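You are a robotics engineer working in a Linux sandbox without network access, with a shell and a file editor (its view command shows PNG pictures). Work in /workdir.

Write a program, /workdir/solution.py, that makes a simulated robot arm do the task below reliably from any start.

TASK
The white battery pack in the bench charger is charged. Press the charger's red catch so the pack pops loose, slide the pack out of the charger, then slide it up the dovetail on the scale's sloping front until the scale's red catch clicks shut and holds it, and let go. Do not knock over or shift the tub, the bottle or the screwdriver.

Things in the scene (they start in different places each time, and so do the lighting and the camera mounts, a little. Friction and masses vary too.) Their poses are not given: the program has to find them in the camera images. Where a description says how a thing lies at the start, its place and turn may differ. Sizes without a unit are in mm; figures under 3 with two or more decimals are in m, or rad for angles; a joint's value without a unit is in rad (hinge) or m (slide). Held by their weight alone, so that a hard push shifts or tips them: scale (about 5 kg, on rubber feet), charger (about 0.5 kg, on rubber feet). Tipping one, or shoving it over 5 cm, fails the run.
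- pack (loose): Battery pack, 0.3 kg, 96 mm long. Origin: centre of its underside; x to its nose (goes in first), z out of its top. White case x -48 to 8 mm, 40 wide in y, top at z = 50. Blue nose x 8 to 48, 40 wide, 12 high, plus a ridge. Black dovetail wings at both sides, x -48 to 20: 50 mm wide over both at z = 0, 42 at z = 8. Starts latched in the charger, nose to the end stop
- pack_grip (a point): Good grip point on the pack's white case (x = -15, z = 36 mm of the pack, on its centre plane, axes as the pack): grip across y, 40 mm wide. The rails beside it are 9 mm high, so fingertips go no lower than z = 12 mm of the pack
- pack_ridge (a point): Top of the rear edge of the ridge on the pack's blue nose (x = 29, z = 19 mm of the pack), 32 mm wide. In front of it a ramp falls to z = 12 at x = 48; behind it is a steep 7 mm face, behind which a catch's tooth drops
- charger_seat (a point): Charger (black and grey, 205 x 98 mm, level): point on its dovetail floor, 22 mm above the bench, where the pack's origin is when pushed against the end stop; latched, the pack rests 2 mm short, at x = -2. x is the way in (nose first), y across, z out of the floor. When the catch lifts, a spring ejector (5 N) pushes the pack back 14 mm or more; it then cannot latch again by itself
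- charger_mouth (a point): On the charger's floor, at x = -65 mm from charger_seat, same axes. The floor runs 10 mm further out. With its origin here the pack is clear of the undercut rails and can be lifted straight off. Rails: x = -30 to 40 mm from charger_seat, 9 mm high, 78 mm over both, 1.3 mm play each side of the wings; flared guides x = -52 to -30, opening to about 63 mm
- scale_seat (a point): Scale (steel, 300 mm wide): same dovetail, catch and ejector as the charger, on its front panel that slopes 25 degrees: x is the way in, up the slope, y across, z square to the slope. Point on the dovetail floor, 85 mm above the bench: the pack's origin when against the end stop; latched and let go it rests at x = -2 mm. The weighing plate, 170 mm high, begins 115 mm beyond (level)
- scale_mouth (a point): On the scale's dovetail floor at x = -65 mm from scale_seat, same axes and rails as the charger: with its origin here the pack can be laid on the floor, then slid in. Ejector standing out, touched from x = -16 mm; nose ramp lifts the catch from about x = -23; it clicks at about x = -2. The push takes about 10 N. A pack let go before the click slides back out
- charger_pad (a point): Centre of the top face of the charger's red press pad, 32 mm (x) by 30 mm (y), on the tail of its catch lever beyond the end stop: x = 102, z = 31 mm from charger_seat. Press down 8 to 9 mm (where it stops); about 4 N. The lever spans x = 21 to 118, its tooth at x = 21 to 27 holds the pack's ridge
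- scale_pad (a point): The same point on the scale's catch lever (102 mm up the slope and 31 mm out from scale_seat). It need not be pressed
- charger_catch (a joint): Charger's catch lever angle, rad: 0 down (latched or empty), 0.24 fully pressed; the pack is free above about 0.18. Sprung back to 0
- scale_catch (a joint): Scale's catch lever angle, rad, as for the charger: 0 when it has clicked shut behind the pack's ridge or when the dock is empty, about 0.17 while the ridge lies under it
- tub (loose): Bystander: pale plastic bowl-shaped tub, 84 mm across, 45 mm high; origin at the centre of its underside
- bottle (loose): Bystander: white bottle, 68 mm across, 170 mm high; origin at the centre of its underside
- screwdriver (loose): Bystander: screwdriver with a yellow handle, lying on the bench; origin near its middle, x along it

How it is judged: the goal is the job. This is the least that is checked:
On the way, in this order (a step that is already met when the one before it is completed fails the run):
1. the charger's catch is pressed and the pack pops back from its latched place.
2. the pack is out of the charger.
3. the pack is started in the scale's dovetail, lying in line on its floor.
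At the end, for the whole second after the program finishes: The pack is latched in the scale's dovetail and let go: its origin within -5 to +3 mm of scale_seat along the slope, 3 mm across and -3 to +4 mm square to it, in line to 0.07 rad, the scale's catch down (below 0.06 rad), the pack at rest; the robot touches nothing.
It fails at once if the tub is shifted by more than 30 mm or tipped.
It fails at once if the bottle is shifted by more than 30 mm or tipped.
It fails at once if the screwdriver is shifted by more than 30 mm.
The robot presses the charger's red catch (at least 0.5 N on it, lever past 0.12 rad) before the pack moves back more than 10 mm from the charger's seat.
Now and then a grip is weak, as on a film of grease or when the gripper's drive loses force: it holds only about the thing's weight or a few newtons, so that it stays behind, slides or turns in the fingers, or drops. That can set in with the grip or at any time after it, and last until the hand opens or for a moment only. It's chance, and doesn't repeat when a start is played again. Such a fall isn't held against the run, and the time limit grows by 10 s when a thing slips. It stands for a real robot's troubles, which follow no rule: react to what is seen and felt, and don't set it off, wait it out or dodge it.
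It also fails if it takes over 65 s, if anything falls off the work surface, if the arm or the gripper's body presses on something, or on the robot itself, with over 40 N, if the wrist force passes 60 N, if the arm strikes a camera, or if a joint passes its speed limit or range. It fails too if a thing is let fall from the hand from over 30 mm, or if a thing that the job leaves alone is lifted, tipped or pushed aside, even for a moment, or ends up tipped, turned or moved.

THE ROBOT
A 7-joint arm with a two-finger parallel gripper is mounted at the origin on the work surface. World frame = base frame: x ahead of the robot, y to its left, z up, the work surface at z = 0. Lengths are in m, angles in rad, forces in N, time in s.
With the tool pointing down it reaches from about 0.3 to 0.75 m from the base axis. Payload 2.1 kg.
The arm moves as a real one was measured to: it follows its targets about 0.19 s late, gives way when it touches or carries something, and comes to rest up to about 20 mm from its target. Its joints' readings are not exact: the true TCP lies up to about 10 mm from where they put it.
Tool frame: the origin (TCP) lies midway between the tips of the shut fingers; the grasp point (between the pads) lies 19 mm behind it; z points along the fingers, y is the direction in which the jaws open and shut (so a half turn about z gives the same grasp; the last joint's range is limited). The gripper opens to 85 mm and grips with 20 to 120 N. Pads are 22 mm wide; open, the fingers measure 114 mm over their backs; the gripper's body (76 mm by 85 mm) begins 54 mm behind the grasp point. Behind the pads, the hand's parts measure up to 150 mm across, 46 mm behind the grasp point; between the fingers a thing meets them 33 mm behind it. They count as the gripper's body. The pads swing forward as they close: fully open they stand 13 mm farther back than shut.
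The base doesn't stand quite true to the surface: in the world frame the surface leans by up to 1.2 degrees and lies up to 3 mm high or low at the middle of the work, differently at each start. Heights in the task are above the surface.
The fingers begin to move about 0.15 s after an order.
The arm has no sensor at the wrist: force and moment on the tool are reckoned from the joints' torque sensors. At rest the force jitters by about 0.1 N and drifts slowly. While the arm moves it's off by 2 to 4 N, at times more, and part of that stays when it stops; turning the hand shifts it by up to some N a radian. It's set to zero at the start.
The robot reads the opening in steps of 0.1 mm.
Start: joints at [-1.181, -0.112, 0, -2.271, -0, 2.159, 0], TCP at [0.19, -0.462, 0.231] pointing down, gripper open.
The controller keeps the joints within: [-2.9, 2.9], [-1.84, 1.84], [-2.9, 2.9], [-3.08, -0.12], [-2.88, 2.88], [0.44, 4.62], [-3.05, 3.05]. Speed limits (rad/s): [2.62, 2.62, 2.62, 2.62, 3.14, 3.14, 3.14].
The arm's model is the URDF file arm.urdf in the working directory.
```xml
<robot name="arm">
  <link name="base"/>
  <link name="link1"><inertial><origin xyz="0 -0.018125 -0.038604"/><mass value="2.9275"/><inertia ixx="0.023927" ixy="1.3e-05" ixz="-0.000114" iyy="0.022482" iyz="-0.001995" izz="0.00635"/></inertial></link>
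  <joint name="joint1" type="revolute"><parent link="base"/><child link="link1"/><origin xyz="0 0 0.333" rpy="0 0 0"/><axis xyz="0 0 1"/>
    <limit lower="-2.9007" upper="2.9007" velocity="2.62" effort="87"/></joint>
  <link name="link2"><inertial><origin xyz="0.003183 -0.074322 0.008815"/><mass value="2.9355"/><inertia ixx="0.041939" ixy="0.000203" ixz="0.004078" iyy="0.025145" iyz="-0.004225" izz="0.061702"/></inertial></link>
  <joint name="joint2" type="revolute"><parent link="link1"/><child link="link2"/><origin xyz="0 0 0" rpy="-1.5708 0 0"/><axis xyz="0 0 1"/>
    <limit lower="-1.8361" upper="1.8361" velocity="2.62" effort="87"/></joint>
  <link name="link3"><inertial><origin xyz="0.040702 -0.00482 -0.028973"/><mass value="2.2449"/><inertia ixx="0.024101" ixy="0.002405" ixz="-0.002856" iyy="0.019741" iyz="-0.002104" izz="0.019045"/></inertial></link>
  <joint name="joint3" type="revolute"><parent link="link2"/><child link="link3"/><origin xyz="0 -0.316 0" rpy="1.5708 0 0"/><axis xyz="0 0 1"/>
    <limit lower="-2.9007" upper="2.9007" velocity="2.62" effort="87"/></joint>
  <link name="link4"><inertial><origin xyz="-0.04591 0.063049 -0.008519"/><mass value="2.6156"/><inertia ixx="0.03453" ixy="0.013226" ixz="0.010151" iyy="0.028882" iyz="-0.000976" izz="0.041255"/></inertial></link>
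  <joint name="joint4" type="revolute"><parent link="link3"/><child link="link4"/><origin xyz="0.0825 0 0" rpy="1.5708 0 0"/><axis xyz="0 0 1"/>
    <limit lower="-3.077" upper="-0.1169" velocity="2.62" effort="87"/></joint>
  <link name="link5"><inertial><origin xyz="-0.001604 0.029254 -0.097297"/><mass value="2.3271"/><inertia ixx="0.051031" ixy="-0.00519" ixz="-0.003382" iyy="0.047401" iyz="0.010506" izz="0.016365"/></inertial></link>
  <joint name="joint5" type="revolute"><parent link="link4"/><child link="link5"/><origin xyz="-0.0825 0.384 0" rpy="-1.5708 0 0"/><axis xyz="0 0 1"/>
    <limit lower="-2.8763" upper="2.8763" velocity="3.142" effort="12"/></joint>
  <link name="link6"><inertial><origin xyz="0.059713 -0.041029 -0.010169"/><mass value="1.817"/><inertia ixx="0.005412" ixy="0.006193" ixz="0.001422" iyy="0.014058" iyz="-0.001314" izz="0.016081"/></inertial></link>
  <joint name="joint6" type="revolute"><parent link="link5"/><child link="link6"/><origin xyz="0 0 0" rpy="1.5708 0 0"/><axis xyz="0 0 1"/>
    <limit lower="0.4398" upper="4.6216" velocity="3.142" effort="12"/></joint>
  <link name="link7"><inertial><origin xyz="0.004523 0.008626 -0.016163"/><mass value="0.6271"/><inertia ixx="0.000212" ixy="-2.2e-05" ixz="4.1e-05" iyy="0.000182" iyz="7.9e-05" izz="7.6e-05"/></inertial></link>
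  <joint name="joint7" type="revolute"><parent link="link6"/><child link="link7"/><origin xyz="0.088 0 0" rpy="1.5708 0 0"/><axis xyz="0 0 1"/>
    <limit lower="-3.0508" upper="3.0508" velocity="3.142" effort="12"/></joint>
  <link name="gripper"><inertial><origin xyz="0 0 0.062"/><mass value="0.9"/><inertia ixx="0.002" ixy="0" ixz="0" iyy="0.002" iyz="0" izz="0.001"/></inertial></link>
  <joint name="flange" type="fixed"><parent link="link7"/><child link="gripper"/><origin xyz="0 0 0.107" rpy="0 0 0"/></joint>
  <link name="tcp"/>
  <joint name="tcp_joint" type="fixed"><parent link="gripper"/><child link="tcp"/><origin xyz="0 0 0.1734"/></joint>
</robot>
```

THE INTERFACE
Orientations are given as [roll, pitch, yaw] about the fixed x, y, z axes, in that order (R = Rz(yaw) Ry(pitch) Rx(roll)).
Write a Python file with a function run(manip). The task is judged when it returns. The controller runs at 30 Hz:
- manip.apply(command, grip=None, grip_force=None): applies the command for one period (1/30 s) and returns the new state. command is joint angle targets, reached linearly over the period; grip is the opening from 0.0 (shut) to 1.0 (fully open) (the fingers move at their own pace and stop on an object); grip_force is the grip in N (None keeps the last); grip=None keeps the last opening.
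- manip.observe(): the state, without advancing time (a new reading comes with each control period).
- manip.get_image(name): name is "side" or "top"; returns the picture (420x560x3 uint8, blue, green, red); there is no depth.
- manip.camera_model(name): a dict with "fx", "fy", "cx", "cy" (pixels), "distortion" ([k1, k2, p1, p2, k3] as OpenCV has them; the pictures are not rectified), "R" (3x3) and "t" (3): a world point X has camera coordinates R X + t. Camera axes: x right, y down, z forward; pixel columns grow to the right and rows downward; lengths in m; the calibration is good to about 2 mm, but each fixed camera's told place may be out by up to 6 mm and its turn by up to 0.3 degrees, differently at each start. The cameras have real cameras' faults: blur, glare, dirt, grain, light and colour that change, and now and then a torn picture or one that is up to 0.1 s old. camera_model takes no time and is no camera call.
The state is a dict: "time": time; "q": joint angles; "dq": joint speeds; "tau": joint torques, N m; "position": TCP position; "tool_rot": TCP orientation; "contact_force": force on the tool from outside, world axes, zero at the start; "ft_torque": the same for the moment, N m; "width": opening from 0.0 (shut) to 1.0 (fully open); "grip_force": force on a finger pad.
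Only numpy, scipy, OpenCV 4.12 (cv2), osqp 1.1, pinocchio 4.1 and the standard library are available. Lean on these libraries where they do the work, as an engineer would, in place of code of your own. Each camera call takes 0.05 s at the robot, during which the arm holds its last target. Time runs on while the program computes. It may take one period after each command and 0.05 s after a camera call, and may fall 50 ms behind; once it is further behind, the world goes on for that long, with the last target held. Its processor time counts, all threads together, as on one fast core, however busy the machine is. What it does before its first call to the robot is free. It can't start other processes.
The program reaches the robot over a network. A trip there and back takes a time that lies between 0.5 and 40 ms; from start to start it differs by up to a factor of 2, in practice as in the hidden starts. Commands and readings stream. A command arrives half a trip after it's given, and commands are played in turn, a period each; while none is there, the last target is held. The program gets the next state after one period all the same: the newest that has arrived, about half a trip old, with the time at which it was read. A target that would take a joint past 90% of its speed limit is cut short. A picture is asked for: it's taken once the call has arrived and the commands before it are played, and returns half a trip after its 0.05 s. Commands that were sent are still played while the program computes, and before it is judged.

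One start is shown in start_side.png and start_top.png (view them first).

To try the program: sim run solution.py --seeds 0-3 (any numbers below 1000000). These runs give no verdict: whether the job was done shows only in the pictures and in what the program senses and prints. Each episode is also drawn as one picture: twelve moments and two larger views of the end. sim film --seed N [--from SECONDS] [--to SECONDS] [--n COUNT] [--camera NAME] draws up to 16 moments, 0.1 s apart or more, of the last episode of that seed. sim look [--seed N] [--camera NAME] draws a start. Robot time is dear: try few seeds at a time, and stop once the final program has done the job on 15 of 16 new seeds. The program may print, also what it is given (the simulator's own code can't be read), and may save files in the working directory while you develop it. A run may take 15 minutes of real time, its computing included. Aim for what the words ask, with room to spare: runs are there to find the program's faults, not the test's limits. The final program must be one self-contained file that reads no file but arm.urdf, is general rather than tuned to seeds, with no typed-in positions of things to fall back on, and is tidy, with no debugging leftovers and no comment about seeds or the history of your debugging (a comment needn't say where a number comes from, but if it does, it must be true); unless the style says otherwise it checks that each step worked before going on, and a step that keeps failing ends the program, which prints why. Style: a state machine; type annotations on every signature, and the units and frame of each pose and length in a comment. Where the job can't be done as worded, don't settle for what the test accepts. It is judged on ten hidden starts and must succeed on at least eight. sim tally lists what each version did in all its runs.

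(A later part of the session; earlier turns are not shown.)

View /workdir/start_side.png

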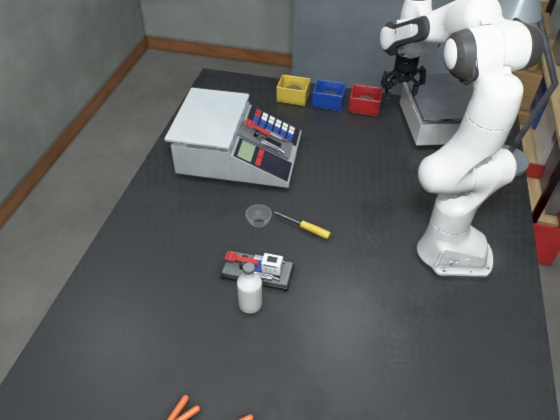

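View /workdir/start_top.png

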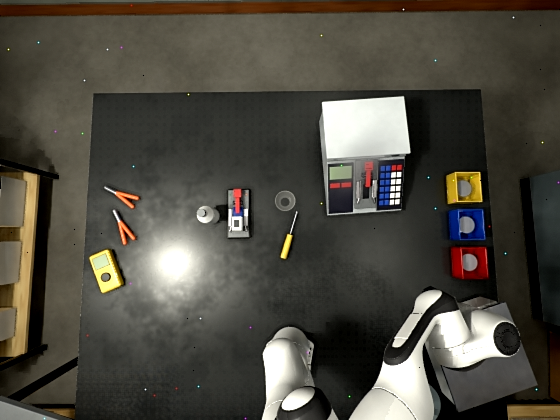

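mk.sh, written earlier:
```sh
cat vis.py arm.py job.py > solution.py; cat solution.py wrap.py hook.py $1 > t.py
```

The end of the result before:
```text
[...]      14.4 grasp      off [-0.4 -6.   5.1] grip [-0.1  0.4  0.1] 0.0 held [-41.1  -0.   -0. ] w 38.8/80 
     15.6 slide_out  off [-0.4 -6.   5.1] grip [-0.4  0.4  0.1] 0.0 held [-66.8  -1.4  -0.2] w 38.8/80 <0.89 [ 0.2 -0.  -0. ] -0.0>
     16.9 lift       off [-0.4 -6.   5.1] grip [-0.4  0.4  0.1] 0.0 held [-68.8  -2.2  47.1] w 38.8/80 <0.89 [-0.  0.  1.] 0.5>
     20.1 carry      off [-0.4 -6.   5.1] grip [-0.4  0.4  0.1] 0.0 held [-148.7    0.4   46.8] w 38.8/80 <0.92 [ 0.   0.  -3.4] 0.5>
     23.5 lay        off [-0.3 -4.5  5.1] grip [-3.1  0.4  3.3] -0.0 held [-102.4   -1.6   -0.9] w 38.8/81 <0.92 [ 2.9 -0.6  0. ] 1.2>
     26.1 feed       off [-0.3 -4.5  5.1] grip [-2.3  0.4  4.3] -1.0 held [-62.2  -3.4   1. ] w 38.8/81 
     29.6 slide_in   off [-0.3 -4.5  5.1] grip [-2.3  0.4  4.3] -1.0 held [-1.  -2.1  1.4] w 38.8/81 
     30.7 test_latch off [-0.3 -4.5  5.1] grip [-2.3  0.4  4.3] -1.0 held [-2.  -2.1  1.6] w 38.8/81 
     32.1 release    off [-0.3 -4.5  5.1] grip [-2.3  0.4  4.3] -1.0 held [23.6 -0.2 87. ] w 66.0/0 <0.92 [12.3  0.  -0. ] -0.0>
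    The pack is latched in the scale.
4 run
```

```bash
cd /workdir; sh mk.sh; md5sum solution.py; sim run solution.py --seeds 100-103
```

```text
8fa51f3b94e53df6521ec09821f8638d  solution.py
seed 100: ran (32.17 s, 0.59 s of it while the program computed)
  peaks (forces smoothed over 0.04 s; joint_speed as a share of its limit): {'wrist_N': 16.03, 'joint_speed': 0.54}
  printed:
    The pack is latched in the scale.
seed 101: ran (32.92 s, 1.07 s of it while the program computed)
  peaks (forces smoothed over 0.04 s; joint_speed as a share of its limit): {'wrist_N': 14.2, 'joint_speed': 0.47}
  printed:
    The pack is latched in the scale.
seed 102: ran (32.22 s, 1.36 s of it while the program computed)
  peaks (forces smoothed over 0.04 s; joint_speed as a share of its limit): {'wrist_N': 13.36, 'joint_speed': 0.55}
  printed:
    The pack is latched in the scale.
seed 103: ran (32.62 s, 1.62 s of it while the program computed)
  peaks (forces smoothed over 0.04 s; joint_speed as a share of its limit): {'wrist_N': 16.05, 'joint_speed': 0.48}
  printed:
    The pack is latched in the scale.
seed 100 drawn, picture: /workdir/pics/film_68_100.png
seed 101 drawn, picture: /workdir/pics/film_68_101.png
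seed 102 drawn, picture: /workdir/pics/film_68_102.png
seed 103 drawn, picture: /workdir/pics/film_68_103.png
4 run
```

```bash
cd /workdir; cat > ends.py <<'E'
import sys,glob,cv2,numpy as np,os
A=[]
for s in sys.argv[1:]:
    f=max(glob.glob('pics/film_*_%s.png'%s),key=os.path.getmtime); im=cv2.imread(f)
    end=im[675:]; start=cv2.resize(im[:225,:300],(600,450),interpolation=cv2.INTER_CUBIC)
    row=np.hstack([start,end[:,600:],end[:,:600]])[:450]; cv2.putText(row,s,(250,30),0,1,(0,255,255),2); A.append(row)
cv2.imwrite('z1.png',np.vstack(A))
E
python3 ends.py 100 101 102 103
```

View /workdir/z1.png

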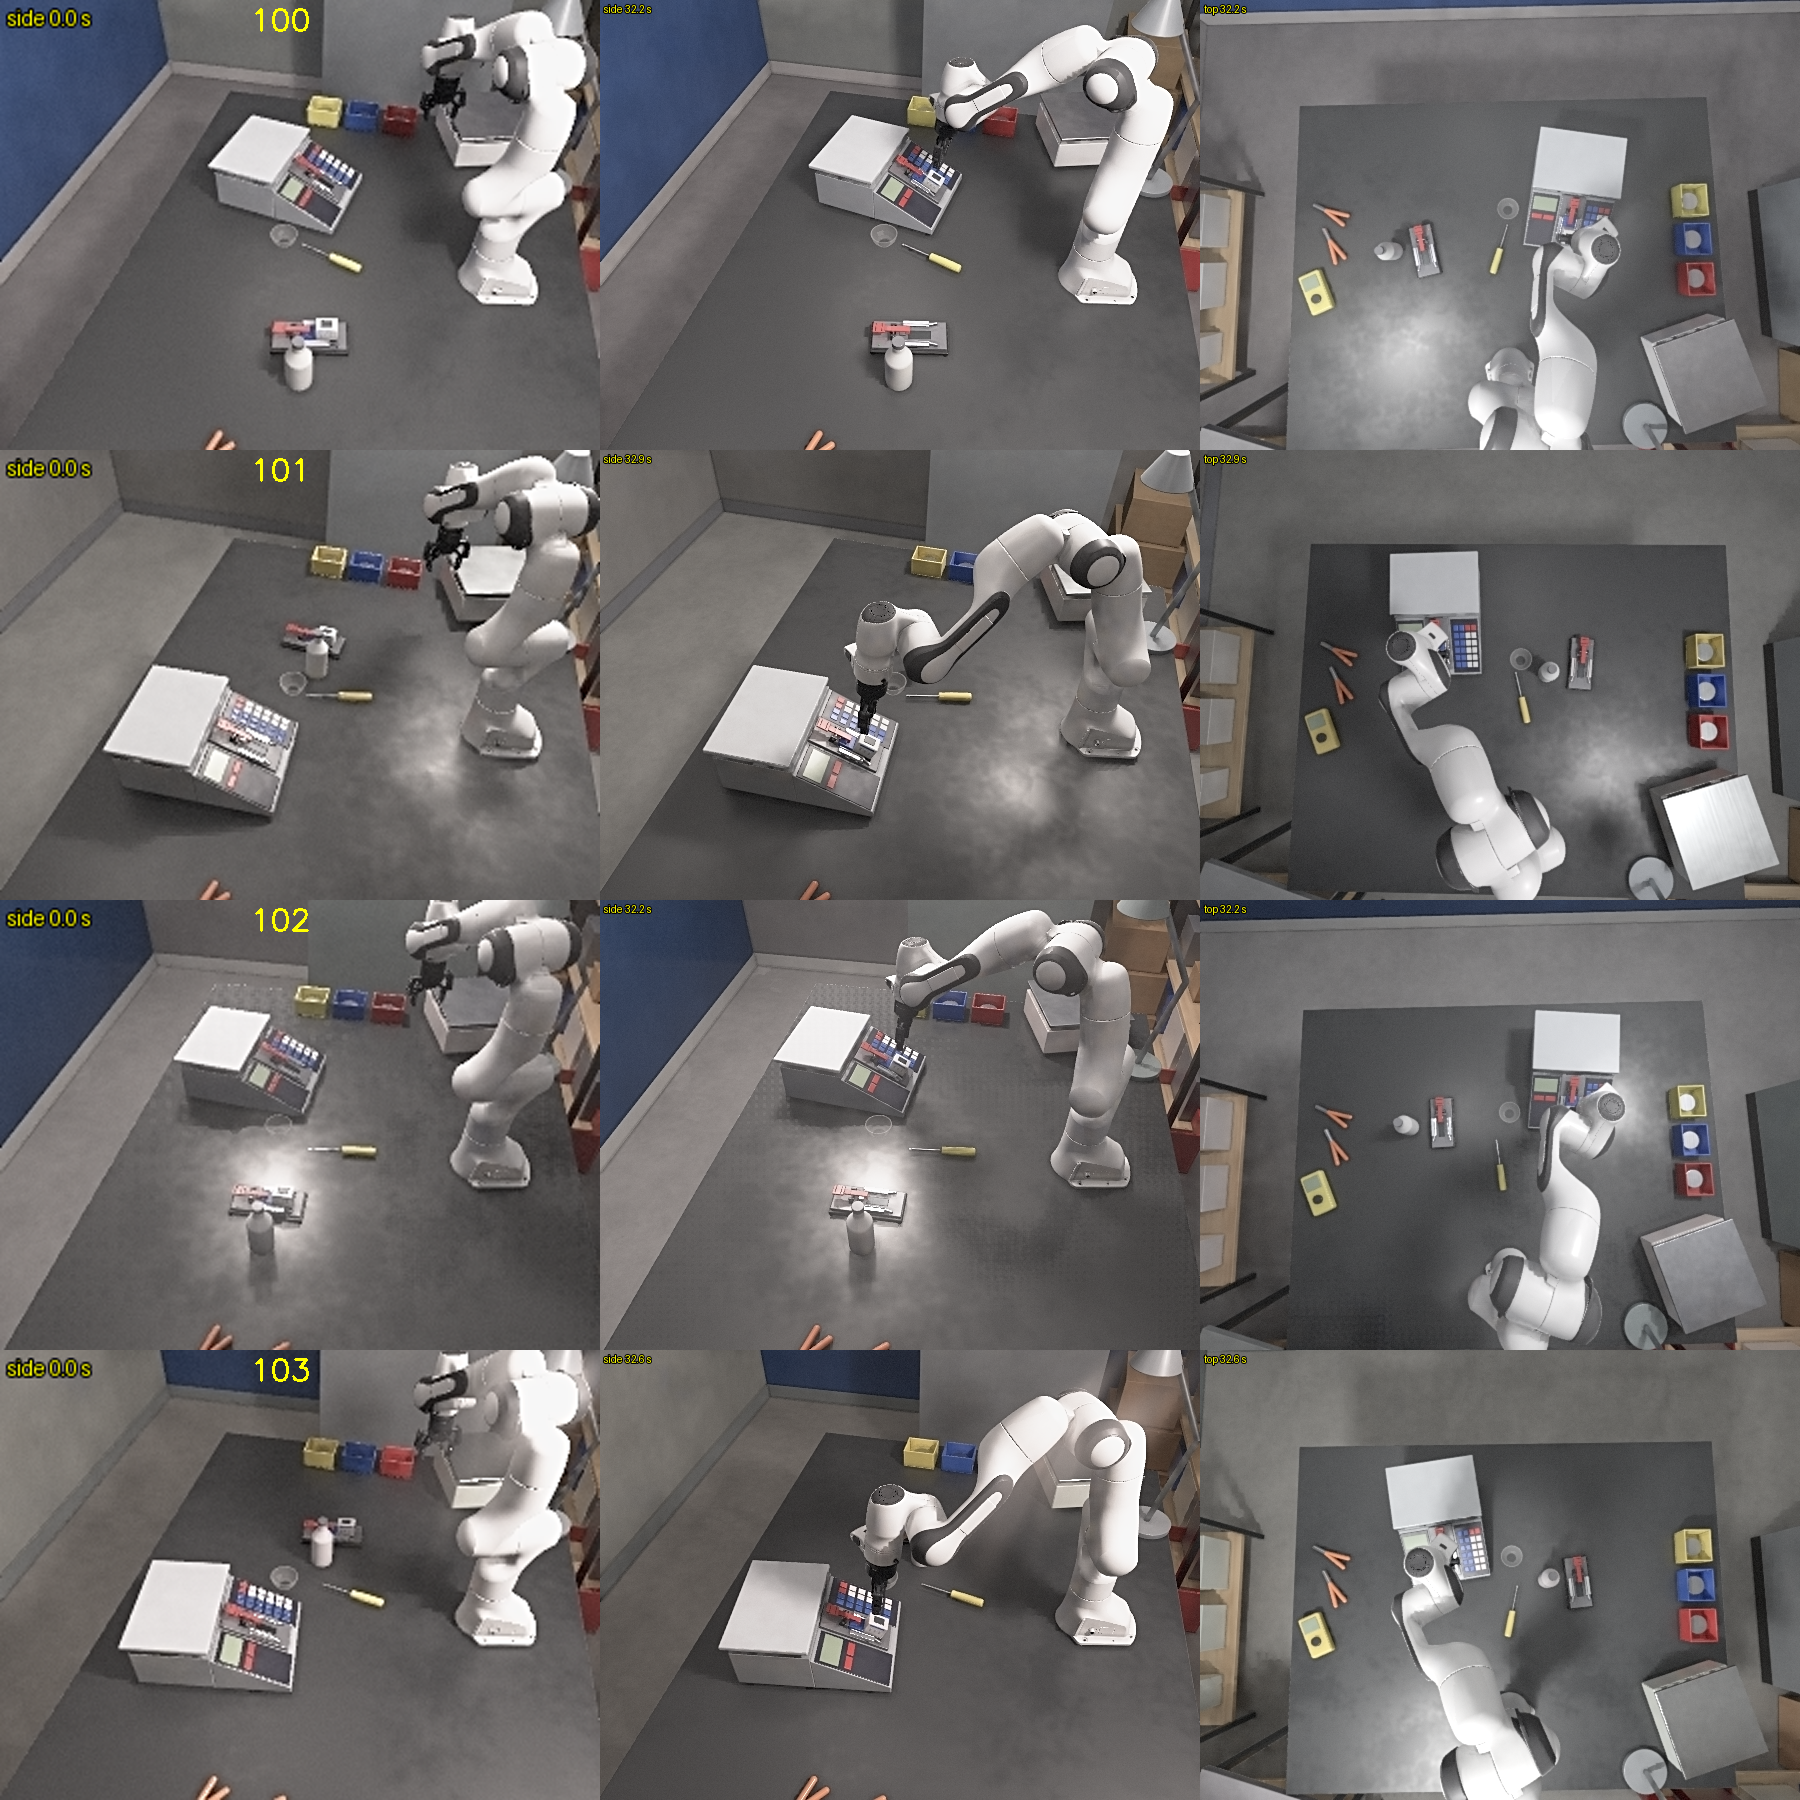

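```bash
cd /workdir; sim run solution.py --seeds 104-107 | grep -v drawn
```

```text
seed 104: ran (32.54 s, 0.97 s of it while the program computed)
  peaks (forces smoothed over 0.04 s; joint_speed as a share of its limit): {'wrist_N': 12.94, 'joint_speed': 0.53}
  printed:
    The pack is latched in the scale.
seed 105: ran (31.04 s, 0.62 s of it while the program computed)
  peaks (forces smoothed over 0.04 s; joint_speed as a share of its limit): {'wrist_N': 15.79, 'joint_speed': 0.53}
  printed:
    The pack is latched in the scale.
seed 106: ran (32.19 s, 0.86 s of it while the program computed)
  peaks (forces smoothed over 0.04 s; joint_speed as a share of its limit): {'wrist_N': 14.86, 'joint_speed': 0.44}
  printed:
    The pack is latched in the scale.
seed 107: ran (31.1 s, 0.93 s of it while the program computed)
  peaks (forces smoothed over 0.04 s; joint_speed as a share of its limit): {'wrist_N': 14.34, 'joint_speed': 0.53}
  printed:
    The pack is latched in the scale.
4 run
```

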